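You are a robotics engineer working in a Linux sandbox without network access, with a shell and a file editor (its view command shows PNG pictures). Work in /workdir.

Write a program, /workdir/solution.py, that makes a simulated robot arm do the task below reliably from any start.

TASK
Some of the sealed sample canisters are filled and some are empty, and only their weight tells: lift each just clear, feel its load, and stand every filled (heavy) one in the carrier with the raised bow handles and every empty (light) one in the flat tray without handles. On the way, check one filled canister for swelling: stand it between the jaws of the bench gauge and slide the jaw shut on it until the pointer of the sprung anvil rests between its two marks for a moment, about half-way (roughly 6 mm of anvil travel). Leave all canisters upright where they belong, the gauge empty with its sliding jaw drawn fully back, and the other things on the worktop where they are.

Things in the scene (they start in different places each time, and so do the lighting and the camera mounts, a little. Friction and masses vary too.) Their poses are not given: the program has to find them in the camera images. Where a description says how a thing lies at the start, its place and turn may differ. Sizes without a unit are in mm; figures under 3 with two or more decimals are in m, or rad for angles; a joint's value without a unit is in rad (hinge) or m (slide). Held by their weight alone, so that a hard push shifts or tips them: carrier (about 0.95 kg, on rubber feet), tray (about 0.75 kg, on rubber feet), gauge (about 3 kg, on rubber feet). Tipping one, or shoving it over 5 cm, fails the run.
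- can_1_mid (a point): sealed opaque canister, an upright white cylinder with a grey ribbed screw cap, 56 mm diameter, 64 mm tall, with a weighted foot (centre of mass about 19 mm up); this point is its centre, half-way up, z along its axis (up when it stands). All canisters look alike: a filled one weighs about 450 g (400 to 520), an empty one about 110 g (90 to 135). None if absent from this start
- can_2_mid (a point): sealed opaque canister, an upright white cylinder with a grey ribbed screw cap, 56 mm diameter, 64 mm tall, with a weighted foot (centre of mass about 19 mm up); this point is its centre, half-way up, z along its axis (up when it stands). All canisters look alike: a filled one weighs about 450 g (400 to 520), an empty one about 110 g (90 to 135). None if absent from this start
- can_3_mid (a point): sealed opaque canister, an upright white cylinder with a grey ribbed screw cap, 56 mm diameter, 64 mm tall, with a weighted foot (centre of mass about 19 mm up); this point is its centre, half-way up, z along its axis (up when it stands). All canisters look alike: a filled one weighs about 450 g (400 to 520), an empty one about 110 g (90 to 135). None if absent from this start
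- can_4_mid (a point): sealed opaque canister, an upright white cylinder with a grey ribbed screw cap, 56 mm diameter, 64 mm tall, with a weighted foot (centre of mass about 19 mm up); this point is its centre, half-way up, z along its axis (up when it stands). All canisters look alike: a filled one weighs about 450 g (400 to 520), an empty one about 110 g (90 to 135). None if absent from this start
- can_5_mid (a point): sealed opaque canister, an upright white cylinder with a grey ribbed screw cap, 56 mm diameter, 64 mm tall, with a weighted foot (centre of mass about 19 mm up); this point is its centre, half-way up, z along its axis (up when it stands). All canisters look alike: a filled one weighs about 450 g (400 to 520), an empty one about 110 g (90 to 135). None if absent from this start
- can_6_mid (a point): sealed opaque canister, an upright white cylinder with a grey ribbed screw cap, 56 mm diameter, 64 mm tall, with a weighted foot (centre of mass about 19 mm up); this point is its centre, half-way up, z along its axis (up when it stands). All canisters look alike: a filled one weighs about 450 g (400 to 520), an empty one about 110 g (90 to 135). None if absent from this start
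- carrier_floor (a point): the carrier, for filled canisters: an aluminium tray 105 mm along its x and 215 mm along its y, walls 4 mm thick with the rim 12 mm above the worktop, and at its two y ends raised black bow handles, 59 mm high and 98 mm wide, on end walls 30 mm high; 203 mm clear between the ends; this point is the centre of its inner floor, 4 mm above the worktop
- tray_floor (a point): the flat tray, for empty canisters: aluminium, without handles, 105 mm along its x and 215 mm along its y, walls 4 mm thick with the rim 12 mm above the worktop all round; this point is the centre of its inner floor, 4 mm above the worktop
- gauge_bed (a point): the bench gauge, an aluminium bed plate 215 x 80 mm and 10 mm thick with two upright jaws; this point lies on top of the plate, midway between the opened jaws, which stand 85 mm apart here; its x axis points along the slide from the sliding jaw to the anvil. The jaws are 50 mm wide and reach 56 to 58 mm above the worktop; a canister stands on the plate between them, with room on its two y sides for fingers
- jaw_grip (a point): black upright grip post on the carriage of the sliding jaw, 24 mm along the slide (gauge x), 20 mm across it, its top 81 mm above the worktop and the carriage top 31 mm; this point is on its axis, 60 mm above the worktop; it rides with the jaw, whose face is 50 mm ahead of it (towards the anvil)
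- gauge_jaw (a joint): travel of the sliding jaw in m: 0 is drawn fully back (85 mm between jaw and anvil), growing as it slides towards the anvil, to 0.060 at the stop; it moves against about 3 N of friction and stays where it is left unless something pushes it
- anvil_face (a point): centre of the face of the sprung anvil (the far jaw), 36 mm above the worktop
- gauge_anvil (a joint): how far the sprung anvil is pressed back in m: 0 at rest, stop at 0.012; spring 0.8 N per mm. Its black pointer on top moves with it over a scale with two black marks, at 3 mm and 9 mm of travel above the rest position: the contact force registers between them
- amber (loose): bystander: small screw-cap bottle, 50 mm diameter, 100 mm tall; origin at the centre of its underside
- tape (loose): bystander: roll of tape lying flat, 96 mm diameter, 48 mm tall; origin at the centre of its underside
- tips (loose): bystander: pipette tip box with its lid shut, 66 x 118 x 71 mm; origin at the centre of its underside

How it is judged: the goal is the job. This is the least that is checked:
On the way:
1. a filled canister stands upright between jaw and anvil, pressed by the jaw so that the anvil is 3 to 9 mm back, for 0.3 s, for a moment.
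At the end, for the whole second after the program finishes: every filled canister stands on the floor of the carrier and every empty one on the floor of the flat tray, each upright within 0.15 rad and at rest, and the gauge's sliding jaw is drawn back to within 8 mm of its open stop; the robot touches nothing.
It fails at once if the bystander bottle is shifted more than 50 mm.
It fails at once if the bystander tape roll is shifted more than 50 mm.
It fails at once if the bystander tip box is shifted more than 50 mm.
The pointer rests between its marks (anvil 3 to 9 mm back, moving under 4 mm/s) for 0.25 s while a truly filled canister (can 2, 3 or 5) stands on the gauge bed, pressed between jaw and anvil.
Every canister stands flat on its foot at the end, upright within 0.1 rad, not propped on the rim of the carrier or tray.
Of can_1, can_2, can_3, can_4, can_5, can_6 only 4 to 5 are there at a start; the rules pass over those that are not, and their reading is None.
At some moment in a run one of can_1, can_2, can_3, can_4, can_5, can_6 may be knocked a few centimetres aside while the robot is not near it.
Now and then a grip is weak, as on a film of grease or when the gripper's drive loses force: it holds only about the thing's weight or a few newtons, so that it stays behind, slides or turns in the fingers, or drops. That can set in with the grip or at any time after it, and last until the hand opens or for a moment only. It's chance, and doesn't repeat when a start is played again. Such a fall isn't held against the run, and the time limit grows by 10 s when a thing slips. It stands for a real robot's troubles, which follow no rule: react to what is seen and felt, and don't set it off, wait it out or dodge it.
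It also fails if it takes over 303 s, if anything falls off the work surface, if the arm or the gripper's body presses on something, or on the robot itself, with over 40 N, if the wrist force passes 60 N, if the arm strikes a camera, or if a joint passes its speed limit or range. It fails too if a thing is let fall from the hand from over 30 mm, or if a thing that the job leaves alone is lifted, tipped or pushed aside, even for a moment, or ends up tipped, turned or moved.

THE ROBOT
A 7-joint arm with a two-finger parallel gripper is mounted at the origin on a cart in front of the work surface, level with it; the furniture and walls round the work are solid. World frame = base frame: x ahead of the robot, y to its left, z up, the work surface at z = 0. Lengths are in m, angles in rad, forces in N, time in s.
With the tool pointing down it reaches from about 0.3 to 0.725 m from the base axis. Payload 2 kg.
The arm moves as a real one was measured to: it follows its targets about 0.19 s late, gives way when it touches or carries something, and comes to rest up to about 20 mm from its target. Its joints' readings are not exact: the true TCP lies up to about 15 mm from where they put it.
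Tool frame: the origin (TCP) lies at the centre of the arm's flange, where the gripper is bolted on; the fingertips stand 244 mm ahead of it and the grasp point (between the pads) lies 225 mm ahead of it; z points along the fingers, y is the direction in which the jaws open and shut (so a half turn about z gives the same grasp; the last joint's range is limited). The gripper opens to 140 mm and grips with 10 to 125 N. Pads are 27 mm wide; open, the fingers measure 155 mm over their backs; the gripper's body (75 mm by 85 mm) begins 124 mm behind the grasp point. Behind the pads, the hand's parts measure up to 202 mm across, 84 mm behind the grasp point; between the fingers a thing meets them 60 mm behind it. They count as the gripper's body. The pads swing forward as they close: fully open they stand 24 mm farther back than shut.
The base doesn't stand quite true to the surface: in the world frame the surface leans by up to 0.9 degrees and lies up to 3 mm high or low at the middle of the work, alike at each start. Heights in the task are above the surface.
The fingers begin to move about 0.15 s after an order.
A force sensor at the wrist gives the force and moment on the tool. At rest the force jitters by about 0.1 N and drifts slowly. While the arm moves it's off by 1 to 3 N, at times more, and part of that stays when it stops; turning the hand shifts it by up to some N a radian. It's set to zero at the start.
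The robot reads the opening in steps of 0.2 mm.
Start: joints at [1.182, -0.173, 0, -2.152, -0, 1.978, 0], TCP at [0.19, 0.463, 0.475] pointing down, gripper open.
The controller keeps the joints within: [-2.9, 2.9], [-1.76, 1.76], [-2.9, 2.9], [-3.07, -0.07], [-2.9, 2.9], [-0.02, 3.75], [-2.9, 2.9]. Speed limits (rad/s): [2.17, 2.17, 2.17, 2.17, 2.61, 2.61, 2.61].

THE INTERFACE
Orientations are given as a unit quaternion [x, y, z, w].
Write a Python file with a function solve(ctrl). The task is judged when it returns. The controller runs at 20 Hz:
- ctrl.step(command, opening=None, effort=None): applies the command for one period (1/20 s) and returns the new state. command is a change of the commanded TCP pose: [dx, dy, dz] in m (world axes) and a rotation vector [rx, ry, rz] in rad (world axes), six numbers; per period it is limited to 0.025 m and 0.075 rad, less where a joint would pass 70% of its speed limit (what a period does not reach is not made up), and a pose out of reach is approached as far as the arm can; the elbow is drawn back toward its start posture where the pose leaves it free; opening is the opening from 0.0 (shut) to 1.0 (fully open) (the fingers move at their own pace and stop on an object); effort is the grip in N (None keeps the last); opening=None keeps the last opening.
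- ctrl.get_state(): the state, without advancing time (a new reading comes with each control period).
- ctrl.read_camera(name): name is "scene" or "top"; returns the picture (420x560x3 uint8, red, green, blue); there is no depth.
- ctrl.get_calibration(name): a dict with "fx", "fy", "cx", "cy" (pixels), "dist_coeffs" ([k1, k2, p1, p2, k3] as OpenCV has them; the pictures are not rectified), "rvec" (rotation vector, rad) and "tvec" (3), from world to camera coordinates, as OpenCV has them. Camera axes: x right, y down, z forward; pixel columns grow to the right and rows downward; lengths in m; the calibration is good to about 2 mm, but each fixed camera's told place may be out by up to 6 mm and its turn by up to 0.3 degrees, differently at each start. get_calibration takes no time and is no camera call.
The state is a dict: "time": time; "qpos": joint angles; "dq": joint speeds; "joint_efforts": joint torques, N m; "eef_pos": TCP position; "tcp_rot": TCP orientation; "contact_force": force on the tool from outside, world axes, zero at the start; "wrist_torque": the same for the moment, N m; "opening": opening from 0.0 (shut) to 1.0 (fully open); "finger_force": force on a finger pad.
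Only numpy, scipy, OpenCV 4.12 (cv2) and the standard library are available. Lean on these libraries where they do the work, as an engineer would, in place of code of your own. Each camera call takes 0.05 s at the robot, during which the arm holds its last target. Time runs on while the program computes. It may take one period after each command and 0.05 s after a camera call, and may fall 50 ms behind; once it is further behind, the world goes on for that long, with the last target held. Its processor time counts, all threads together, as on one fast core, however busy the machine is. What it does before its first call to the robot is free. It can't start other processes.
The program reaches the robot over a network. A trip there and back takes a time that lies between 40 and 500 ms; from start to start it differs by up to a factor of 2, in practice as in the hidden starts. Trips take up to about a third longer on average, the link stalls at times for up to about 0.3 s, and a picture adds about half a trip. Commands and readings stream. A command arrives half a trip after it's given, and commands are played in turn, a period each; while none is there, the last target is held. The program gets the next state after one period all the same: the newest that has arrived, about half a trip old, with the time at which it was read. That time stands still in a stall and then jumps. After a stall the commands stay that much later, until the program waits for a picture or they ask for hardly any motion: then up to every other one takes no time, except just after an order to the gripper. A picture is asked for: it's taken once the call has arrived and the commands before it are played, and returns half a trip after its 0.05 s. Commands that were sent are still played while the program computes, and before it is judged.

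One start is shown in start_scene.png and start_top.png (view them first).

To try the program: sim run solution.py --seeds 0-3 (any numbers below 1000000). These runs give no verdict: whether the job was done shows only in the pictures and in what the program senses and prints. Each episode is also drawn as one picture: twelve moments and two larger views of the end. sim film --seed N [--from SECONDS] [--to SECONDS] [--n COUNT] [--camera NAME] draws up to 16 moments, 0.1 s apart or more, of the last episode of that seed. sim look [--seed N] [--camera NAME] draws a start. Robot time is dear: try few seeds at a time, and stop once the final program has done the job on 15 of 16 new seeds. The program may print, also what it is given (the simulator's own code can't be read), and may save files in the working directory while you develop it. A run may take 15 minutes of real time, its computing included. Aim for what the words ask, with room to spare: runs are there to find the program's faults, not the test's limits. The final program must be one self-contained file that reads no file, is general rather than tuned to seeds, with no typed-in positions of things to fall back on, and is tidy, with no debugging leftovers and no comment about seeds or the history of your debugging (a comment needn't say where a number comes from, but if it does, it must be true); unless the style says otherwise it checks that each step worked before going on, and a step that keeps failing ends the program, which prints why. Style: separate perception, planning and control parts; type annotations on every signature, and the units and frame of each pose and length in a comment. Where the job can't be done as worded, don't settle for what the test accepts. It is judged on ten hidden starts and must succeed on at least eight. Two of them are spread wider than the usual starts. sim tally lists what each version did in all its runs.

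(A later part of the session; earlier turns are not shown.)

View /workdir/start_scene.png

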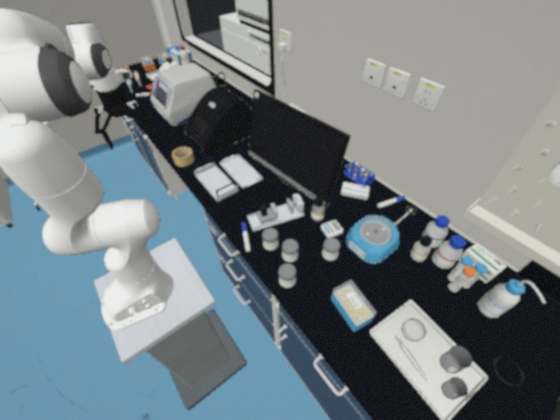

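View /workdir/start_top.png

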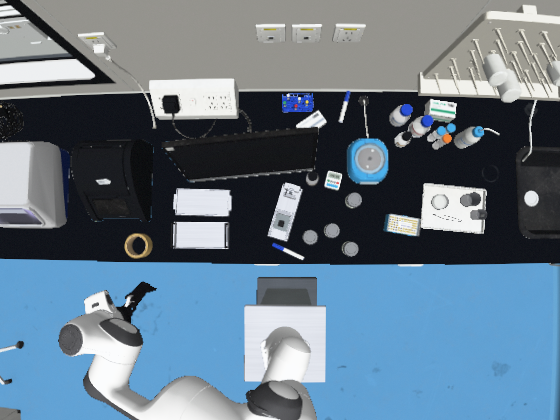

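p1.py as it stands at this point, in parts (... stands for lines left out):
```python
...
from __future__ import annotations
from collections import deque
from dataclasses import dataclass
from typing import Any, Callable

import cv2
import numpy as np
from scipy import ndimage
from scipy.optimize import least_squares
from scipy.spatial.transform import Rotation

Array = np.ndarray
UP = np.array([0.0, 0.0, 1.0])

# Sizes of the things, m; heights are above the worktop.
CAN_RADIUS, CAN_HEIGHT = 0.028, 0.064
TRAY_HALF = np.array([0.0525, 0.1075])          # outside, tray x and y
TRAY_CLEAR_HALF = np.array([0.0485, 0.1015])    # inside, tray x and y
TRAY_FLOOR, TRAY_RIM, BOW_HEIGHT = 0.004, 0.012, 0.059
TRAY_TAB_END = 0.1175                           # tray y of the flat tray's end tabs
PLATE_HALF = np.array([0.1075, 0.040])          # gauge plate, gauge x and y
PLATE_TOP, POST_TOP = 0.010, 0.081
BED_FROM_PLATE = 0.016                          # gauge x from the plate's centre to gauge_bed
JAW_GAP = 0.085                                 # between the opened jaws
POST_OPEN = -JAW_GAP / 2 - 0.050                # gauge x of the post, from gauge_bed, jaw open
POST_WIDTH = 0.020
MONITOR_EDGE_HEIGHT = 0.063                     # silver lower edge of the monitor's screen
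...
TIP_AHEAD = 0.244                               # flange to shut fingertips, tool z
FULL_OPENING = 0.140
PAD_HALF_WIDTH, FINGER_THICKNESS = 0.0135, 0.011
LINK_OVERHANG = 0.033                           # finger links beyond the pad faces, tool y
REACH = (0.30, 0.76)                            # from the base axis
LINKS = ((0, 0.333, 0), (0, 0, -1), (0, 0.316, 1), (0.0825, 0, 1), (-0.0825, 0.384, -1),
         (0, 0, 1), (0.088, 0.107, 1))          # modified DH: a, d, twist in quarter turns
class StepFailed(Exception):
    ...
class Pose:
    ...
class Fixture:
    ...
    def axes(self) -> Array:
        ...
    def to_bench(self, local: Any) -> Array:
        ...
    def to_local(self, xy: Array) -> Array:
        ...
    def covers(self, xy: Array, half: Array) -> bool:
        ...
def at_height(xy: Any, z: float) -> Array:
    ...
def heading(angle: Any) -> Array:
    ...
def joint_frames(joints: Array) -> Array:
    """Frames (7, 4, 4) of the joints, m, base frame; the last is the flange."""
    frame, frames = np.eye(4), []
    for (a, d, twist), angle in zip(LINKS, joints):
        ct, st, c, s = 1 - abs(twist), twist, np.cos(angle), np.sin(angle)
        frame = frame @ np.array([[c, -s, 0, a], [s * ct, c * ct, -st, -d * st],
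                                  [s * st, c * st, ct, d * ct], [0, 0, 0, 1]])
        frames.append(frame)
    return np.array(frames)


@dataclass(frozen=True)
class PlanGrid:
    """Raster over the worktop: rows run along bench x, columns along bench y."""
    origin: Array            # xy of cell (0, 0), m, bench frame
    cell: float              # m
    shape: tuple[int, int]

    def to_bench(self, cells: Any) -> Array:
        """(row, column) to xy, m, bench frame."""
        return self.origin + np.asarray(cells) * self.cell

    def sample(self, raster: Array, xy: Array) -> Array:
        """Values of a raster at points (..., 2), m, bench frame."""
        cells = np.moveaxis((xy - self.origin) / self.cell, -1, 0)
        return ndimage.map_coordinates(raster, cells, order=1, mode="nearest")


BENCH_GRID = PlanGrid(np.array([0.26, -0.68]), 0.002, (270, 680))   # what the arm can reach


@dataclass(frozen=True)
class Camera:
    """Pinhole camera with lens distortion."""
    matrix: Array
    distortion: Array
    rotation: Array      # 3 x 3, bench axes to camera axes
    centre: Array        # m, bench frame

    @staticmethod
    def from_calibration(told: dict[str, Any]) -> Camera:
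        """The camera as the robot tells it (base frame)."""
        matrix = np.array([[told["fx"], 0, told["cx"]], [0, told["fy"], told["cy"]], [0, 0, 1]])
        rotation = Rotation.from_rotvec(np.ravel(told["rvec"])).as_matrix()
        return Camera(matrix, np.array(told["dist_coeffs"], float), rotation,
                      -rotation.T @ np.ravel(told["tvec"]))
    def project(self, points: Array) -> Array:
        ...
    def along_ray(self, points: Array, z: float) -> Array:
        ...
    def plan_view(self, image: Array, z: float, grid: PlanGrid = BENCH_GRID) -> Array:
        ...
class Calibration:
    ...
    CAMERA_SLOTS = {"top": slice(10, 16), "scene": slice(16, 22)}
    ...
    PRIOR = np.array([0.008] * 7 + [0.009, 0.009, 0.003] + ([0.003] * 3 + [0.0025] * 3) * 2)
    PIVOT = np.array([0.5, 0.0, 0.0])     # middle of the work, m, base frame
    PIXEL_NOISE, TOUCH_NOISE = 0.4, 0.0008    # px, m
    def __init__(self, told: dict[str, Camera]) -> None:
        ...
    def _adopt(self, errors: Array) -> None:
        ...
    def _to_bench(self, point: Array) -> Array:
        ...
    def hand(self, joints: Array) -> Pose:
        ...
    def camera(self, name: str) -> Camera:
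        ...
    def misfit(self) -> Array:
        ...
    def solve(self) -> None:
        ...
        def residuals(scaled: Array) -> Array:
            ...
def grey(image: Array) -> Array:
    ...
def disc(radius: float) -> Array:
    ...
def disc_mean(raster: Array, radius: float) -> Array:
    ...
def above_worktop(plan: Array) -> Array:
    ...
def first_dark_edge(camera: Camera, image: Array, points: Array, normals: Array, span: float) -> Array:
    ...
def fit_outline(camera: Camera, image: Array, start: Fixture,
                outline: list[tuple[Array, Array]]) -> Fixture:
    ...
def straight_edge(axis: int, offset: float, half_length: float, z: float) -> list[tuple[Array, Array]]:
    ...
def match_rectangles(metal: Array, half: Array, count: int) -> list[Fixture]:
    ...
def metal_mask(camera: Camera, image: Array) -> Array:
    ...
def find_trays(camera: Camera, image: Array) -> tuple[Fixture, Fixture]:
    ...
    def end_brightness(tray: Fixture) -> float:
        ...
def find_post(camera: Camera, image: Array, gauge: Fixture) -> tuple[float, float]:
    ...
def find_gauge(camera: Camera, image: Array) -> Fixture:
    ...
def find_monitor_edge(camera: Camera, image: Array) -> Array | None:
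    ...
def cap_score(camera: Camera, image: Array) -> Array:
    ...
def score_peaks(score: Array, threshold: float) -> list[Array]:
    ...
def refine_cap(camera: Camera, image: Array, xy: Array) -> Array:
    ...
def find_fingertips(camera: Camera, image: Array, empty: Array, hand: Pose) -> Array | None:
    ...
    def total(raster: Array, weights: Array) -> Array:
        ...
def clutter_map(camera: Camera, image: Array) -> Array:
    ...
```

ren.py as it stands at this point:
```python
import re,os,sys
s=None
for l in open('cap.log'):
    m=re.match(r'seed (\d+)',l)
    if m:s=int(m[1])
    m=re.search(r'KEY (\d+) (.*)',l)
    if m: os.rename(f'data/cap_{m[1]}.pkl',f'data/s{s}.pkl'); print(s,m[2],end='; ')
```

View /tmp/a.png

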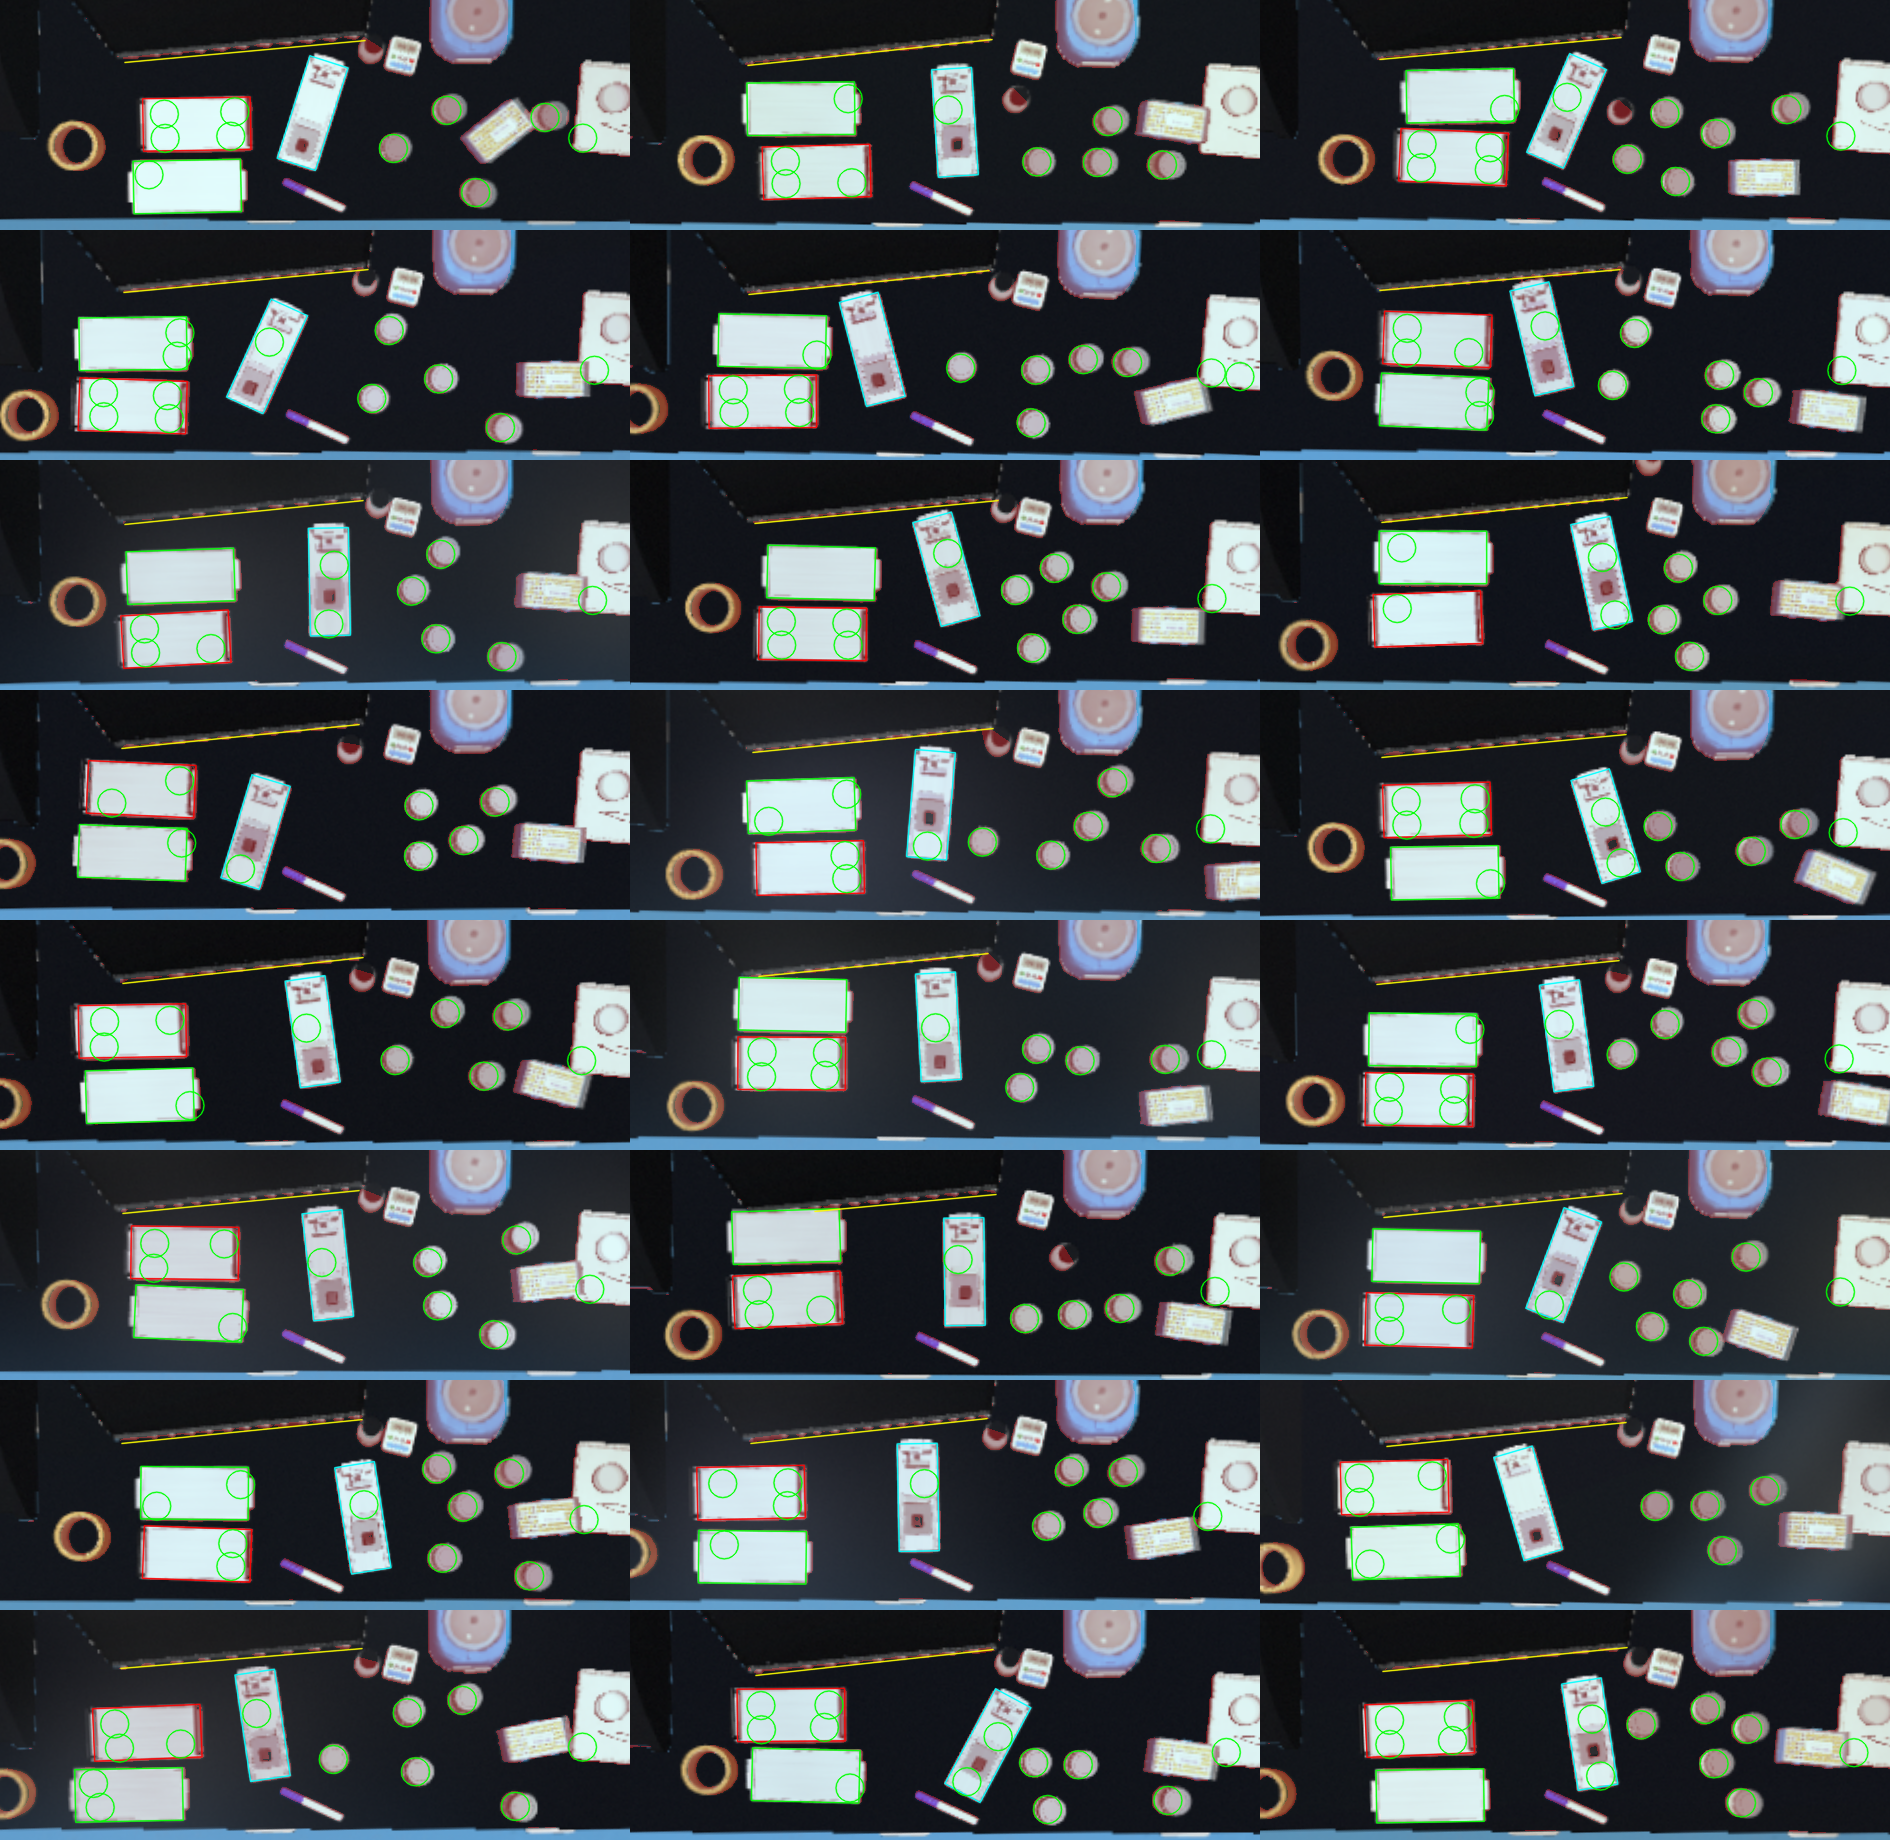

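```bash
cd /workdir; cat > p2.py <<'E'


def find_canisters(calibration: Calibration, pictures: dict[str, Array]) -> list[Array]:
    """Axes (xy, m, bench frame) of all standing canisters."""
    top = calibration.camera("top")
    in_top = cap_score(top, pictures["top"])
    in_scene = cv2.dilate(cap_score(calibration.camera("scene"), pictures["scene"]), disc(2))
    score = np.maximum(in_top, (in_top + in_scene) / 2)
    return [refine_cap(top, pictures["top"], xy) for xy in score_peaks(score, 0.6)]


def find_cap_ties(calibration: Calibration, pictures: dict[str, Array],
                  canisters: list[Array]) -> list[tuple[Array, Array]]:
    """The pixel of each canister's cap in the top and in the scene camera."""
    top, scene = calibration.camera("top"), calibration.camera("scene")
    in_scene = score_peaks(cap_score(scene, pictures["scene"]), 0.6)
    return [(top.project(at_height(xy, CAN_HEIGHT)),
             scene.project(at_height(refine_cap(scene, pictures["scene"], other), CAN_HEIGHT)))
            for xy in canisters for other in in_scene if np.linalg.norm(xy - other) < 0.03]


# ======================================================================================
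# Planning
# ======================================================================================

GRIP_HEIGHT = 0.019       # hand origin above the foot of a held canister, m
TRAVEL_HEIGHT = 0.140     # of the hand origin; a held canister clears the tallest bystander, m
RELEASE_OPENING = 0.068   # m
WRIST_RANGE = 2.55        # how far the hand may be turned from the arm's own plane, rad
MONITOR_LEAN = 0.010      # how far the screen has leant back at the height of the finger links, m


@dataclass(frozen=True)
class Grasp:
    """Where the hand, pointing down, takes or leaves a canister."""
    xy: Array            # m, bench frame
    floor: float         # height of what the canister stands on, m
    yaw: float           # rad, bench x to hand x
    opening: float       # of the fingers while they are round the canister, m
    clearance: float     # to the nearest other thing, m


@dataclass(frozen=True)
class Layout:
    """The things that stay put."""
    carrier: Fixture
    tray: Fixture
    gauge: Fixture
    monitor: Array | None    # two points on its lower edge, m, bench frame

    def home_of(self, filled: bool) -> Fixture:
        return self.carrier if filled else self.tray

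    def monitor_distance(self, xy: Array) -> Array:
        """How far points (..., 2) are in front of the monitor, m. If it was not seen, the far
        side of the farther tray stands in for it."""
        edge = self.monitor
        if edge is None:
            farther = max(self.carrier, self.tray, key=lambda tray: tray.centre[0])
            edge = farther.to_bench([TRAY_HALF, TRAY_HALF * [1, -1]])
        normal = np.array([edge[0, 1] - edge[1, 1], edge[1, 0] - edge[0, 0]])
        return (edge[0] - xy) @ normal / np.linalg.norm(normal) * np.sign(normal @ edge[0])


def pointing_down(position: Array, yaw: float, pitch: float = 0.0) -> Pose:
    """Hand pose at a position (m, bench frame); pitch (rad) swings the wrist back to the robot."""
    return Pose(np.asarray(position, float), Rotation.from_euler("xzy", [np.pi, yaw, -pitch]))


def reachable_yaw(yaw: float, xy: Array, preferred: float) -> float:
    """The yaw or its half turn, whichever the wrist can take at xy and is nearer the preferred."""
    options = yaw + np.pi * np.arange(-2, 3)
    options = options[np.abs(options - np.arctan2(xy[1], xy[0])) < WRIST_RANGE]
    return float(options[np.argmin(np.abs(options - preferred))])


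def finger_points(yaw: float, inner: float, outer: float) -> Array:
    """Points (n, 2) that cover both fingers between two distances from the hand's axis;
    m, bench axes, relative to the hand."""
    across, along = np.meshgrid(np.linspace(-PAD_HALF_WIDTH, PAD_HALF_WIDTH, 5), np.linspace(inner, outer, 4))
    one = np.column_stack([across.ravel(), along.ravel()])
    return Fixture(np.zeros(2), yaw).to_bench(np.vstack([one, -one]))


def free_distance(clutter: Array) -> Array:
    """Distance (m) from each cell of the bench grid to the nearest clutter."""
    return cv2.distanceTransform(np.uint8(~clutter), cv2.DIST_L2, 5) * BENCH_GRID.cell


def bench_cells() -> Array:
    """xy (m, bench frame) of every cell of the bench grid."""
    return BENCH_GRID.to_bench(np.moveaxis(np.indices(BENCH_GRID.shape), 0, -1))


def plan_touch_spot(clutter: Array, near: Array) -> Array:
    """A bare spot of the worktop near a point, for the shut fingers; xy, m, bench frame."""
    cells = bench_cells()
    merit = np.minimum(free_distance(clutter), 0.06) - 0.1 * np.linalg.norm(cells - near, axis=-1)
    merit[cells[..., 0] < near[0] - 0.05] = -1   # keeps away from the bench's front edge
    return cells[np.unravel_index(np.argmax(merit), merit.shape)]


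def tray_clearance(layout: Layout, tray: Fixture, xy: Array, yaw: float, opening: float,
                   others: list[Array]) -> Array:
    """Clearance (m) of the hand round canisters at points (n, 2) in a tray, to the other
    canisters, the carrier's bows and the monitor."""
    fingers = xy[:, None] + finger_points(yaw, opening / 2, opening / 2 + FINGER_THICKNESS)
    links = xy[:, None] + finger_points(yaw, 0, opening / 2 + LINK_OVERHANG)
    gaps = [layout.monitor_distance(links) + MONITOR_LEAN]
    gaps += [np.linalg.norm(fingers - other, axis=-1) - CAN_RADIUS for other in others]
    if tray is layout.carrier:
        gaps.append(TRAY_CLEAR_HALF[1] - np.abs(tray.to_local(fingers)[..., 1]))
    return np.min([gap.min(axis=1) for gap in gaps], axis=0)


def plan_pick(layout: Layout, clutter: Array, xy: Array, others: list[Array]) -> Grasp:
    """The grasp of the canister at xy (m, bench frame) that leaves the fingers most room."""
    if layout.gauge.covers(xy, np.array([JAW_GAP / 2, PLATE_HALF[1]])):
        return Grasp(xy, PLATE_TOP, reachable_yaw(layout.gauge.yaw, xy, 0), 0.080, 0.012)
    tray = next((t for t in (layout.carrier, layout.tray) if t.covers(xy, TRAY_HALF)), None)
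    room = free_distance(clutter & (np.linalg.norm(bench_cells() - xy, axis=-1) > CAN_RADIUS + 0.009))
    options = []
    for opening in (0.090, 0.080, 0.072):
        for yaw in np.radians(np.arange(-140, 40, 6)):
            if tray is None:
                pads = finger_points(yaw, opening / 2, opening / 2 + FINGER_THICKNESS)
                links = finger_points(yaw, opening / 2, opening / 2 + LINK_OVERHANG)
                gap = min(BENCH_GRID.sample(room, xy + pads).min(),
                          BENCH_GRID.sample(room, xy + links).min() + 0.008)
            else:
                gap = tray_clearance(layout, tray, xy[None], yaw, opening, others)[0]
            merit = (min(gap, opening / 2 - CAN_RADIUS) + 0.3 * min(gap, 0.025)
                     - 0.001 * abs(yaw + np.pi / 4))
            options.append((merit, Grasp(xy, 0.0 if tray is None else TRAY_FLOOR,
                                         reachable_yaw(yaw, xy, -1), opening, float(gap))))
    return max(options, key=lambda option: option[0])[1]


def plan_slot(layout: Layout, tray: Fixture, others: list[Array]) -> Grasp:
    """Where to stand a canister in a tray: near one of three places in a staggered row,
    shifted and turned to leave most room round the canister and the hand."""
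    places = np.array([[0.007, 0.0], [-0.007, -0.063], [-0.007, 0.063]])   # m, tray frame
    local = np.mgrid[-0.016:0.0161:0.002, -0.070:0.0701:0.002].reshape(2, -1).T
    xy = tray.to_bench(local)
    room = (TRAY_CLEAR_HALF - np.abs(local)).min(axis=1) - CAN_RADIUS
    for other in others:
        room = np.minimum(room, np.linalg.norm(xy - other, axis=1) - 2 * CAN_RADIUS)
    astray = (np.abs(local[:, None] - places) @ [0.03, 0.6]).min(axis=1)
    options = []
    for turn in np.radians(np.arange(-90, 90, 10)):
        yaw = tray.yaw - np.pi / 2 + turn
        gap = np.minimum(room, tray_clearance(layout, tray, xy, yaw, RELEASE_OPENING, others))
        merit = np.minimum(gap, 0.010) - np.minimum(astray, 0.008) - 0.001 * abs(turn)
        best = np.argmax(merit)
        options.append((merit[best], Grasp(xy[best], TRAY_FLOOR, reachable_yaw(yaw, xy[best], -np.pi / 2),
                                           RELEASE_OPENING, float(gap[best]))))
    return max(options, key=lambda option: option[0])[1]


# ======================================================================================
# Control
# ======================================================================================

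class Arm:
    """Makes the hand follow a goal pose in the bench frame. The arm is soft and its joints
    stick, so the command leads the goal by the friction's dead band and by an integral trim."""

    PERIOD = 0.05                 # s
    LAG = 7                       # periods from a command to the reading that shows its effect
    TRIM_GAIN = 0.07              # per period
    TRIM_LIMIT = np.array([0.03] * 3 + [0.12] * 3)                   # m, rad
    STEP_LIMIT = (0.024, 0.072)                                      # m, rad per period
    FRICTION = np.array([1.1, 1.1, 1.1, 1.3, 0.5, 0.35, 0.38])       # N m, the part compensated
    JOINT_STIFFNESS = np.diag([40.0, 30, 50, 25, 35, 25, 10])        # N m / rad
    TOOL_STIFFNESS = np.diag([750.0, 750, 750, 15, 15, 15])          # N / m, N m / rad

    def __init__(self, ctrl: Any, calibration: Calibration) -> None:
        self.ctrl, self.calibration = ctrl, calibration
        self.state = ctrl.get_state()
        # The flange pose commanded so far, base frame.
        self.sent = Pose(np.array(self.state["eef_pos"]), Rotation.from_quat(self.state["tcp_rot"]))
        self.wanted = self.sent
        self.trim = np.zeros(6)        # m and rad, bench axes
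        self.free = np.eye(6)          # projects on the directions in which the trim may work
        self.sliding = np.zeros(7)     # -1 to 1: which way each joint last moved
        self.forces: deque[Array] = deque([np.zeros(3)], maxlen=40)
        self.goals: deque[Pose] = deque(maxlen=self.LAG + 4)
        self.hold_here()

    @property
    def hand(self) -> Pose:
        return self.calibration.hand(self.joints)

    @property
    def joints(self) -> Array:
        return np.array(self.state["qpos"])

    @property
    def goal(self) -> Pose:
        return self.goals[-1]

    @property
    def opening(self) -> float:
        """Gap between the pads, m."""
        return self.state["opening"] * FULL_OPENING

    def force(self, periods: int = 2) -> Array:
        """Mean force on the hand over the last periods; N, bench axes."""
        return np.mean(list(self.forces)[-periods:], axis=0)

    def hold_here(self) -> None:
        """Take the present pose as the goal."""
        self.goals.extend([self.hand] * self.goals.maxlen)

    def tick(self, goal: Pose, opening: float | None = None, effort: float | None = None) -> None:
        """Run one control period towards the goal; opening in m, effort in N."""
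        hand, frames = self.hand, joint_frames(self.joints)
        self.goals.append(goal)
        if np.all(np.abs(self._twist(self.goals[0], goal)) < [0.035] * 3 + [0.1] * 3):
            error = self.free @ self._twist(hand, self.goals[-self.LAG])
            self.trim += self.TRIM_GAIN * np.clip(error, -self.TRIM_LIMIT / 4, self.TRIM_LIMIT / 4)
            self.trim = np.clip(self.trim, -self.TRIM_LIMIT, self.TRIM_LIMIT)

        # The flange pose, as the joint readings would have it, that puts the hand on the goal.
        flange = frames[-1]
        rotation = (Rotation.from_matrix(flange[:3, :3]) * hand.rotation.inv()
                    * Rotation.from_rotvec(self.trim[3:]) * goal.rotation)
        tip = flange[:3, 3] + TIP_AHEAD * flange[:3, 2] + goal.position + self.trim[:3] - hand.position
        wanted = Pose(tip - TIP_AHEAD * rotation.apply(UP), rotation)
        lead = self._friction_lead(frames, self._twist(self.wanted, wanted))
        self.wanted = wanted

        command = self._twist(self.sent, self._moved(wanted, lead))
        command /= max(1.0, np.linalg.norm(command[:3]) / self.STEP_LIMIT[0],
                       np.linalg.norm(command[3:]) / self.STEP_LIMIT[1])
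        self.sent = self._moved(self.sent, command)
        self.state = self.ctrl.step(command, None if opening is None else opening / FULL_OPENING, effort)
        self.forces.append(np.array(self.state["contact_force"]))

    @staticmethod
    def _twist(start: Pose, end: Pose) -> Array:
        """Shift (m) and rotation vector (rad) from one pose to another."""
        return np.concatenate([end.position - start.position, (end.rotation * start.rotation.inv()).as_rotvec()])

    @staticmethod
    def _moved(pose: Pose, twist: Array) -> Pose:
        return Pose(pose.position + twist[:3], Rotation.from_rotvec(twist[3:]) * pose.rotation)

    def _friction_lead(self, frames: Array, motion: Array) -> Array:
        """Offset of the flange (m, rad) that takes up the joints' friction for a motion."""
        axes = frames[:, :3, 2]
        jacobian = np.hstack([np.cross(axes, frames[-1, :3, 3] - frames[:, :3, 3]), axes]).T
        inverse = np.linalg.pinv(jacobian)
        joint_motion = inverse @ motion
        elbow = self.joints[2]
        if abs(elbow) > 0.03:   # the robot's controller is swinging the elbow back
            joint_motion -= 0.03 * elbow * (np.eye(7) - inverse @ jacobian)[2]
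        self.sliding = np.clip(self.sliding + joint_motion / 0.001, -1, 1)
        stiffness = self.JOINT_STIFFNESS + jacobian.T @ self.TOOL_STIFFNESS @ jacobian
        return jacobian @ np.linalg.solve(stiffness, self.FRICTION * self.sliding)

    def wait(self, seconds: float) -> None:
        for _ in range(round(seconds / self.PERIOD)):
            self.tick(self.goal)

    def move(self, target: Pose, speed: float = 0.35, watch: Callable[[], None] | None = None) -> None:
        """Go straight to the target with a smooth start and stop; speed (m/s) is the peak.
        The hand turns the way round that keeps the last joint within its range."""
        start = self.goal
        shift = target.position - start.position
        first, last = (self._angles(pose) for pose in (start, target))
        distance = np.linalg.norm(shift)
        seconds = max(1.5 * distance / speed, 1.5 * np.linalg.norm(last - first), np.sqrt(6 * distance))
        for phase in np.linspace(0, 1, int(seconds / self.PERIOD) + 3)[1:]:
            share = phase ** 2 * (3 - 2 * phase)
            self.tick(Pose(start.position + share * shift, Rotation.from_euler("xzy", first + share * (last - first))))
            if watch is not None:
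                watch()

    def settle(self, tolerance: float = 0.0015, patience: float = 2.5) -> None:
        """Wait until the hand rests within the tolerance (m) of its goal, at most patience (s)."""
        calm = 0
        for _ in range(round(patience / self.PERIOD)):
            self.tick(self.goal)
            error = self.free @ self._twist(self.hand, self.goal)
            near = np.linalg.norm(error * [1, 1, 0.6, 0.1, 0.1, 0.03]) < tolerance
            calm = calm + 1 if near else 0
            if calm >= 4:
                return
        if np.linalg.norm(error[:3]) > 0.008:
            raise StepFailed("the hand does not get to where it is sent")

    def push(self, direction: Array, distance: float, speed: float, limit: float, rest: Array) -> bool:
        """Advance along a unit direction (bench axes) by the distance (m) at the speed (m/s).
        Returns True, having stopped, if the force against the motion rises by limit (N) over rest."""
        start = self.goal
        steps = max(1, round(distance / speed / self.PERIOD))
        trims = deque([self.trim.copy()], maxlen=self.LAG)
        for step in range(1, steps + self.LAG):
            self.tick(Pose(start.position + direction * distance * min(step / steps, 1), start.rotation))
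            trims.append(self.trim.copy())
            if (rest - self.force()) @ direction > limit:
                self.trim = trims[0]
                self.goals.extend([self.goals[-self.LAG + 2]] * self.goals.maxlen)
                self.constrain(direction)
                return True
        return False

    def constrain(self, *directions: Array) -> None:
        """Stop trimming along unit directions (bench axes) in which the hand cannot move."""
        for direction in directions:
            keep = np.eye(6)
            keep[:3, :3] -= np.outer(direction, direction)
            self.free = keep @ self.free @ keep

    def unconstrain(self) -> None:
        self.free = np.eye(6)

    def set_opening(self, opening: float, effort: float | None = None) -> None:
        """Order the fingers to an opening (m) and grip (N), without waiting for them."""
        self.tick(self.goal, opening, effort)

    def await_fingers(self) -> None:
        """Wait until the fingers have carried out their order."""
        self.wait(0.5)
        for _ in range(15):
            before = self.opening
            self.wait(0.15)
            if abs(self.opening - before) < 0.0005:
                return

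    def picture(self, name: str, count: int = 1) -> Array:
        """Mean of some pictures from the named camera."""
        return np.mean([self.ctrl.read_camera(name) for _ in range(count)], axis=0, dtype=np.float32)

    @staticmethod
    def _angles(pose: Pose) -> Array:
        """Roll, yaw and pitch (rad) of a pose, continuous over the hand's working range."""
        options = []
        roll, yaw, pitch = pose.rotation.as_euler("xzy")
        return np.array([roll, yaw, pitch])
E
python3 - <<'E'
s=open('/workdir/p2.py').read()
i=s.index('    @staticmethod\n    def _angles')
s=s[:i].rstrip()+'\n'
s=s.replace('''        first, last = (self._angles(pose) for pose in (start, target))
''','''        first, last = (hand_angles(pose.rotation) for pose in (start, target))
''').replace('Rotation.from_euler("xzy", first + share * (last - first))','hand_rotation(first + share * (last - first))')
s=s.replace('''def pointing_down(''','''def hand_rotation(angles: Any) -> Rotation:
    """The hand pointing down, then turned about bench z, y and x by three angles (rad)."""
    return Rotation.from_euler("zyx", angles) * HAND_DOWN


def hand_angles(rotation: Rotation) -> Array:
    """Inverse of hand_rotation."""
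    return (rotation * HAND_DOWN.inv()).as_euler("zyx")


def pointing_down(''').replace('Rotation.from_euler("xzy", [np.pi, yaw, -pitch])','hand_rotation([yaw, -pitch, 0])')
s=s.replace("MONITOR_LEAN =","HAND_DOWN = Rotation.from_euler(\"x\", np.pi)\nMONITOR_LEAN =")
open('/workdir/p2.py','w').write(s)
E
cat > p3.py <<'E'


# ======================================================================================
# The job
# ======================================================================================

GRIP_FORCE = 60.0        # N
FILLED_ABOVE = 2.6       # N; between the heaviest empty (1.3) and the lightest filled one (3.9)
ANVIL_SPRING = 800.0     # N / m
ANVIL_TARGET = 0.006     # m
MAX_SETBACKS = 8


@dataclass(frozen=True)
class View:
    """What one look at the bench showed."""
    canisters: list[Array]   # xy, m, bench frame
    clutter: Array           # bench-grid mask
    jaw_travel: float        # m


class Job:
    """Calibrates, then repeats: look, take a canister, weigh it and put it where it belongs."""

    def __init__(self, ctrl: Any) -> None:
        self.calibration = Calibration({name: Camera.from_calibration(ctrl.get_calibration(name))
                                        for name in ("top", "scene")})
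        self.arm = Arm(ctrl, self.calibration)
        self.sorted: dict[bool, list[Array]] = {True: [], False: []}   # by filled: xy, m, bench frame
        self.gauged = False
        self.first = self.take_pictures()
        self.layout = self.find_layout()
        self.count = 0

    def run(self) -> None:
        self.calibrate()
        setbacks = 0
        while True:
            try:
                if self.next_step():
                    return
            except StepFailed as failure:
                setbacks += 1
                self.report(f"setback: {failure}")
                self.withdraw()
                if setbacks == MAX_SETBACKS:
                    raise

    def report(self, message: str) -> None:
        print(f"{self.arm.state['time']:6.1f} s  {message}")

    def next_step(self) -> bool:
        """Look and do the next thing that is due; True if the job is done."""
        view = self.look()
        if view.jaw_travel > 0.005:
            self.grip_post(view.jaw_travel)
            self.draw_jaw_back(view.jaw_travel)
            self.withdraw()
            return False
        loose = self.unsorted(view.canisters)
        if not loose:
            if len(view.canisters) < self.count:
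                raise StepFailed("a canister is not to be seen standing anywhere")
            if not self.gauged:
                raise StepFailed("no filled canister has been gauged")
            return True
        picks = [plan_pick(self.layout, view.clutter, xy, [o for o in view.canisters if o is not xy])
                 for xy in loose]
        pick = max(picks, key=lambda grasp: grasp.floor * 10 + grasp.clearance)
        others = [xy for xy in view.canisters if xy is not pick.xy]
        weight = self.pick_up(pick)
        filled = weight > FILLED_ABOVE
        if filled and not self.gauged:
            weight = self.pick_up(self.gauge_canister(weight))
        slot = plan_slot(self.layout, self.layout.home_of(filled), others)
        self.set_down(slot, weight)
        self.sorted[filled].append(slot.xy)
        self.report(f"stood {'a filled one in the carrier' if filled else 'an empty one in the tray'}")
        return False

    # ---- looking

    def take_pictures(self) -> dict[str, Array]:
        return {name: self.arm.picture(name) for name in ("top", "scene")}

    def find_layout(self) -> Layout:
        camera, image = self.calibration.camera("top"), self.first["top"]
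        return Layout(*find_trays(camera, image), find_gauge(camera, image), find_monitor_edge(camera, image))

    def look(self) -> View:
        """Draw the hand back, out of the cameras' way, and look at the bench."""
        self.travel(np.array([REACH[0], 0.0]), -np.pi / 2)
        pictures, top = self.take_pictures(), self.calibration.camera("top")
        return View(find_canisters(self.calibration, pictures), clutter_map(top, pictures["top"]),
                    find_post(top, pictures["top"], self.layout.gauge)[0])

    def unsorted(self, canisters: list[Array]) -> list[Array]:
        """The canisters that are not known to stand flat where they belong. Updates the record of
        the sorted ones with where they are now."""
        loose = list(canisters)
        for filled, known in self.sorted.items():
            home = self.layout.home_of(filled)
            inside = [xy for xy in loose if home.covers(xy, TRAY_CLEAR_HALF - CAN_RADIUS + 0.002)]
            moved = np.linalg.norm(np.reshape(known, (-1, 1, 2)) - np.reshape(inside, (1, -1, 2)), axis=-1)
            known[:] = [inside[index] for index in linear_sum_assignment(moved)[1]]
            loose = [xy for xy in loose if not any(xy is other for other in known)]
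        return loose

    # ---- calibrating

    def calibrate(self) -> None:
        """Show the fingertips to the top camera and touch the bench, across the whole work area."""
        canisters = find_canisters(self.calibration, self.first)
        if not canisters:
            raise StepFailed("no canister is to be seen")
        self.count = len(canisters)
        self.calibration.ties = find_cap_ties(self.calibration, self.first, canisters)
        self.arm.set_opening(0.0, 20.0)
        near, far = sorted((self.layout.carrier, self.layout.tray), key=lambda tray: tray.centre[0])
        self.sight(at_height(near.to_bench([0, 0.04]), TRAY_FLOOR))
        self.sight(at_height(far.to_bench([-0.01, -0.04]), TRAY_FLOOR))
        self.touch(near.centre, TRAY_FLOOR)
        self.sight(at_height(self.layout.gauge.to_bench([0.015, 0]), PLATE_TOP))
        canisters.sort(key=lambda xy: xy[1])
        for xy in (canisters[-1], canisters[0]):
            self.sight(at_height(xy, CAN_HEIGHT))
        if len(self.calibration.sightings) < 3:
            raise StepFailed("the fingertips are not seen well enough to calibrate")
        top = self.calibration.camera("top")
        self.touch(plan_touch_spot(clutter_map(top, self.first["top"]), np.mean(canisters, axis=0)), 0.0)
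        self.layout = self.find_layout()
        self.report(f"calibrated; {self.count} canisters")

    def sight(self, backdrop: Array) -> None:
        """Hold the shut fingertips between the top camera and a bright spot (m, bench frame)."""
        camera = self.calibration.camera("top")
        position = camera.along_ray(backdrop, TRAVEL_HEIGHT - 0.01)
        ray = position - camera.centre
        self.arm.move(pointing_down(position, -np.pi / 2, 0.5 + np.arctan2(ray[0], -ray[2])))
        self.arm.settle(0.004)
        image = self.arm.picture("top")
        self.arm.wait(0.05)
        pixel = find_fingertips(camera, image, self.first["top"], self.arm.hand)
        if pixel is not None:
            self.calibration.sightings.append((self.arm.joints, pixel))
            self.calibration.solve()
            self.arm.hold_here()

    def touch(self, xy: Array, z: float) -> None:
        """Touch a surface of known height z with the shut fingertips; m, bench frame."""
        self.travel(xy, -np.pi / 2)
        self.arm.move(pointing_down(at_height(xy, z + 0.025), -np.pi / 2), 0.2)
        self.arm.settle(0.003)
        if not self.arm.push(-UP, 0.05, 0.025, 2.5, self.arm.force(4)):
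            raise StepFailed("the fingertips do not find the bench")
        self.arm.wait(0.15)
        self.calibration.touches.append((self.arm.joints, z))
        self.calibration.solve()
        self.arm.hold_here()
        self.rise()

    # ---- moving about

    def rise(self, watch: Callable[[], None] | None = None) -> None:
        """Go straight up to the travel height."""
        self.arm.unconstrain()
        goal = self.arm.goal
        self.arm.move(Pose(at_height(goal.position[:2], TRAVEL_HEIGHT), goal.rotation), 0.2, watch)

    def travel(self, xy: Array, yaw: float, watch: Callable[[], None] | None = None) -> None:
        """Go to xy (m, bench frame) at the travel height, pointing down."""
        self.arm.move(pointing_down(at_height(xy, TRAVEL_HEIGHT), yaw), watch=watch)

    def withdraw(self) -> None:
        """Let go and rise."""
        self.arm.set_opening(max(self.arm.opening + 0.012, 0.045))
        self.arm.await_fingers()
        self.rise()

    def lower_round(self, xy: Array, yaw: float, top: float, z: float) -> None:
        """Lower the open fingers round a thing at xy whose top is at a height, until the hand is
        at height z; m, bench frame."""
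        self.travel(xy, yaw)
        self.arm.move(pointing_down(at_height(xy, top + 0.012), yaw), 0.12)
        self.arm.settle(0.002)
        if self.arm.push(-UP, top + 0.012 - z, 0.045, 4.0, self.arm.force(4)):
            raise StepFailed("the fingers met something on their way down")
        self.arm.settle()

    # ---- handling canisters

    def check_held(self) -> None:
        if self.arm.opening < 2 * CAN_RADIUS - 0.008:
            raise StepFailed("the canister has slipped out of the fingers")

    def pick_up(self, grasp: Grasp) -> float:
        """Grip a canister, lift it just clear to feel its weight (N), and raise it."""
        arm = self.arm
        arm.set_opening(grasp.opening)
        self.lower_round(grasp.xy, grasp.yaw, grasp.floor + CAN_HEIGHT, grasp.floor + GRIP_HEIGHT)
        arm.set_opening(0.0, GRIP_FORCE)
        arm.wait(0.15)
        unloaded = arm.force(6)[2]
        arm.await_fingers()
        if abs(arm.opening - 2 * CAN_RADIUS) > 0.004:
            raise StepFailed(f"the fingers closed to {arm.opening * 1000:.0f} mm, not on a canister")
        arm.move(Pose(arm.goal.position + 0.018 * UP, arm.goal.rotation), 0.05)
        arm.wait(0.9)
        weight = unloaded - arm.force(8)[2]
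        self.check_held()
        self.rise(self.check_held)
        arm.wait(0.7)
        self.check_held()
        self.report(f"weight {weight:.2f} N, {unloaded - arm.force(6)[2]:.2f} N")
        return weight

    def set_down(self, grasp: Grasp, weight: float) -> None:
        """Carry the held canister of the weight (N) to its place, stand it there and let go."""
        arm = self.arm
        self.travel(grasp.xy, grasp.yaw, self.check_held)
        arm.settle(0.003)
        landing = grasp.floor + GRIP_HEIGHT
        arm.move(pointing_down(at_height(grasp.xy, landing + 0.022), grasp.yaw), 0.09, self.check_held)
        arm.settle()
        loaded = arm.force(6)
        if not arm.push(-UP, 0.035, 0.02, 0.5 * weight + 1.5, loaded):
            raise StepFailed("the canister did not land")
        arm.wait(0.2)
        self.report(f"landed {np.round((arm.hand.position - at_height(grasp.xy, landing)) * 1000, 1)} clear {grasp.clearance:.4f} xy {grasp.xy.round(4)}")
        arm.set_opening(grasp.opening)
        arm.await_fingers()
        self.report(f"released {arm.force(3)[2] - loaded[2]:.2f}")
        self.rise()

    # ---- working the gauge

    def gauge_canister(self, weight: float) -> Grasp:
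        """Stand the held canister in the gauge, press it against the anvil and open the jaw again.
        Returns the grasp that takes it out."""
        gauge = self.layout.gauge
        yaw = reachable_yaw(gauge.yaw, gauge.centre, 0)
        self.set_down(Grasp(gauge.centre, PLATE_TOP, yaw, 0.080, 0.012), weight)
        self.grip_post(0.0)
        self.draw_jaw_back(0.0)
        travel = self.press_anvil()
        self.draw_jaw_back(travel)
        self.withdraw()
        return Grasp(gauge.to_bench([JAW_GAP / 2 - CAN_RADIUS + 0.001, 0]), PLATE_TOP, yaw, 0.080, 0.012)

    def grip_post(self, travel: float) -> None:
        """Grip the sliding jaw's post, which is at the travel (m), across the slide."""
        arm, gauge = self.arm, self.layout.gauge
        xy = gauge.to_bench([POST_OPEN + travel, 0])
        arm.set_opening(0.050)
        self.lower_round(xy, reachable_yaw(gauge.yaw, xy, 0), POST_TOP, 0.045)
        arm.set_opening(0.0, GRIP_FORCE)
        arm.wait(0.15)
        self.unloaded = arm.force(6)
        arm.constrain(UP, at_height(gauge.axes[:, 1], 0), at_height(gauge.axes[:, 0], 0))
        arm.await_fingers()
        if abs(arm.opening - POST_WIDTH) > 0.004:
            raise StepFailed(f"the fingers closed to {arm.opening * 1000:.0f} mm, not on the post")
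        self.report(f"post gripped at {gauge.to_local(arm.hand.position[:2])}")

    def draw_jaw_back(self, travel: float) -> None:
        """Pull the gripped jaw, which is at about the travel (m), back against its stop."""
        arm, gauge = self.arm, self.layout.gauge
        back = -at_height(gauge.axes[:, 0], 0)
        if not arm.push(back, travel + 0.05, 0.02, 7.0, self.unloaded):
            raise StepFailed("the jaw does not come back to its stop")
        arm.wait(0.3)
        self.report(f"jaw stop at {gauge.to_local(arm.hand.position[:2])}")

    def press_anvil(self) -> float:
        arm, gauge = self.arm, self.layout.gauge
        ahead = at_height(gauge.axes[:, 0], 0)
        def where() -> float:
            return arm.hand.position @ ahead - 0.018 * arm.hand.rotation.apply(UP) @ ahead
        zero = where()
        target = JAW_GAP - 2 * CAN_RADIUS + ANVIL_TARGET
        for _ in range(300):
            left = target - (where() - zero)
            if left < 0.0005 or (self.unloaded - arm.force()) @ ahead > 16:
                break
            arm.tick(Pose(arm.goal.position + ahead * np.clip(left * 1.2, 0.004, 0.02) * arm.PERIOD, arm.goal.rotation))
        arm.wait(1.2)
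        arm.picture("top"); arm.picture("scene")
        self.report(f"pressed {where() - zero:.4f} {(self.unloaded - arm.force(8)) @ ahead:.2f}")
        self.gauged = True
        return where() - zero


def solve(ctrl: Any) -> None:
    """Do the job, or print why it could not be done."""
    cv2.setNumThreads(1)
    try:
        job = Job(ctrl)
        job.run()
        job.report("done")
    except StepFailed as failure:
        print(f"giving up: {failure}")
E
sed -i 's/from scipy.optimize import least_squares/from scipy.optimize import least_squares, linear_sum_assignment/' p1.py
cat p1.py p2.py p3.py > solution.py; rm p2.py p3.py p1.py; sed -i 's/from p1 /from solution /' tp.py
cat > tail.py <<'E'


# ---- dev logging
import pickle, time as _t, traceback
_solve = solve
def solve(ctrl):
    LOG={'steps':[],'pics':[],'cal':{n:ctrl.get_calibration(n) for n in('top','scene')},'views':[],'msg':[]}
    tick0,pic0,look0,init0=Arm.tick,Arm.picture,Job.look,Job.calibrate
    def tick(self,goal,opening=None,effort=None):
        tick0(self,goal,opening,effort);h=self.hand
        LOG['steps'].append((self.state,goal.position,goal.rotation.as_quat(),h.position,h.rotation.as_quat(),self.trim.copy()))
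    def pic(self,name,count=1):
        im=pic0(self,name,count);LOG['pics'].append((name,self.state,im.astype(np.uint8)));return im
    def look(self):
        v=look0(self);L=self.layout
        ex=[np.round(1e3*(min(v.canisters,key=lambda c:np.linalg.norm(c-k))-k),1).tolist() for f in(True,False) for k in self.sorted[f][-1:]]
        print(f"{self.arm.state['time']:6.1f} look n={len(v.canisters)} jaw={v.jaw_travel*1e3:.1f} placed-err={ex}",[np.round(c*1e3).astype(int).tolist() for c in v.canisters]);return v
    def cal(self):
        init0(self);c=self.calibration;LOG['errors']=c.errors;LOG['layout']=[(f.centre,f.yaw) for f in(self.layout.carrier,self.layout.tray,self.layout.gauge)];LOG['obs']=(c.sightings,c.touches,c.ties)
        np.set_printoptions(linewidth=200,suppress=True);print('errors',(c.errors*1e3).round(1));print('misfit',len(c.sightings),c.misfit().round(1))
    Arm.tick,Arm.picture,Job.look,Job.calibrate=tick,pic,look,cal
    try: _solve(ctrl)
    except Exception: print(traceback.format_exc())
    finally:
        k=_t.time_ns();print('KEY',k);pickle.dump(LOG,open(f'/workdir/data/run_{k}.pkl','wb'))
E
cat > dev.sh <<'E'
#!/bin/bash
cd /workdir; cat solution.py tail.py > dev.py; sim run dev.py --seeds $1 > dev.log 2>&1; cat dev.log >> all.log
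python3 - <<'P'
import re,os
for l in open('dev.log'):
    m=re.match(r'seed (\d+)',l)
    if m:s=int(m[1])
    m=re.search(r'KEY (\d+)',l)
    if m: os.rename(f'data/run_{m[1]}.pkl',f'data/r{s}.pkl')
P
cat dev.log
E
chmod +x dev.sh; time ./dev.sh 1
```

```text
seed 1: ran (189.09 s, 2.15 s of it while the program computed)
  peaks (forces smoothed over 0.04 s; joint_speed as a share of its limit): {'wrist_N': 13.89, 'joint_speed': 0.67}
  printed:
      25.7 s  calibrated; 4 canisters
    errors [ 4.   3.9  1.3 -9.5  6.4 -1.1  0.  -8.6  0.8 -2.   2.1 -2.5  0.8 -3.1 -1.8 -0.2 -0.9  1.5 -0.2  0.7  0.7  0.8]
    misfit 5 [ 0.5 -0.   0.3 -0.  -1.2 -0.6 -0.2  0.2  0.6  0.2  0.2 -0.   0.4 -0.7 -0.2  0.3 -0.2 -0.3 -0.2  0.7]
      27.6 look n=4 jaw=30.4 placed-err=[] [[434, -453], [439, -322], [440, -201], [521, -344]]
      37.2 s  post gripped at [-0.06216679 -0.00134522]
      40.2 s  jaw stop at [-0.0940447  -0.00100881]
      44.4 look n=4 jaw=-2.1 placed-err=[] [[395, -394], [439, -322], [440, -201], [521, -344]]
      56.0 s  weight 1.15 N, 1.00 N
      65.5 s  landed [-1.8 -0.7  0.7] clear 0.0145 xy [0.5519 0.2696]
      66.2 s  released 1.26
      67.2 s  stood an empty one in the tray
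      68.9 look n=4 jaw=-2.1 placed-err=[[0.3, -0.4]] [[395, -394], [439, -323], [521, -344], [552, 269]]
      80.7 s  weight 1.30 N, 1.38 N
      90.7 s  landed [-1.6 -1.1 -1.5] clear 0.0095 xy [0.5371 0.3334]
      91.4 s  released 1.26
      92.4 s  stood an empty one in the tray
      94.3 look n=4 jaw=-2.1 placed-err=[[0.4, -2.9]] [[439, -322], [521, -344], [538, 330], [552, 268]]
     106.9 s  weight 5.06 N, 4.77 N
     113.9 s  landed [1.3 0.2 0.2] clear 0.0120 xy [ 0.5351 -0.0364]
     114.6 s  released 4.76
     122.8 s  post gripped at [-0.09350548 -0.00078415]
     124.1 s  jaw stop at [-0.09369549 -0.00085188]
     130.7 s  pressed 0.0350 8.84
     135.3 s  jaw stop at [-0.09363182 -0.00075955]
     147.6 s  weight 4.72 N, 4.01 N
     158.2 s  landed [-0.9 -0.8  0.5] clear 0.0145 xy [0.426  0.2388]
     159.0 s  released 4.59
     160.0 s  stood a filled one in the carrier
     161.4 look n=4 jaw=-2.2 placed-err=[[1.0, 2.7], [0.0, 0.1]] [[427, 241], [521, -344], [538, 331], [552, 268]]
     174.4 s  weight 1.38 N, 1.24 N
     183.8 s  landed [-0.6 -0.2 -2. ] clear 0.0085 xy [0.5367 0.2054]
     184.5 s  released 1.11
     185.5 s  stood an empty one in the tray
     186.9 look n=4 jaw=-2.2 placed-err=[[-0.0, 0.0], [-0.1, -1.5]] [[427, 241], [537, 204], [538, 331], [552, 269]]
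     186.9 s  done
    KEY 1799226109839411649
seed 1 drawn, picture: /workdir/pics/film_29_1.png
1 run

real	3m27.348s
user	0m0.049s
sys	0m0.010s
```

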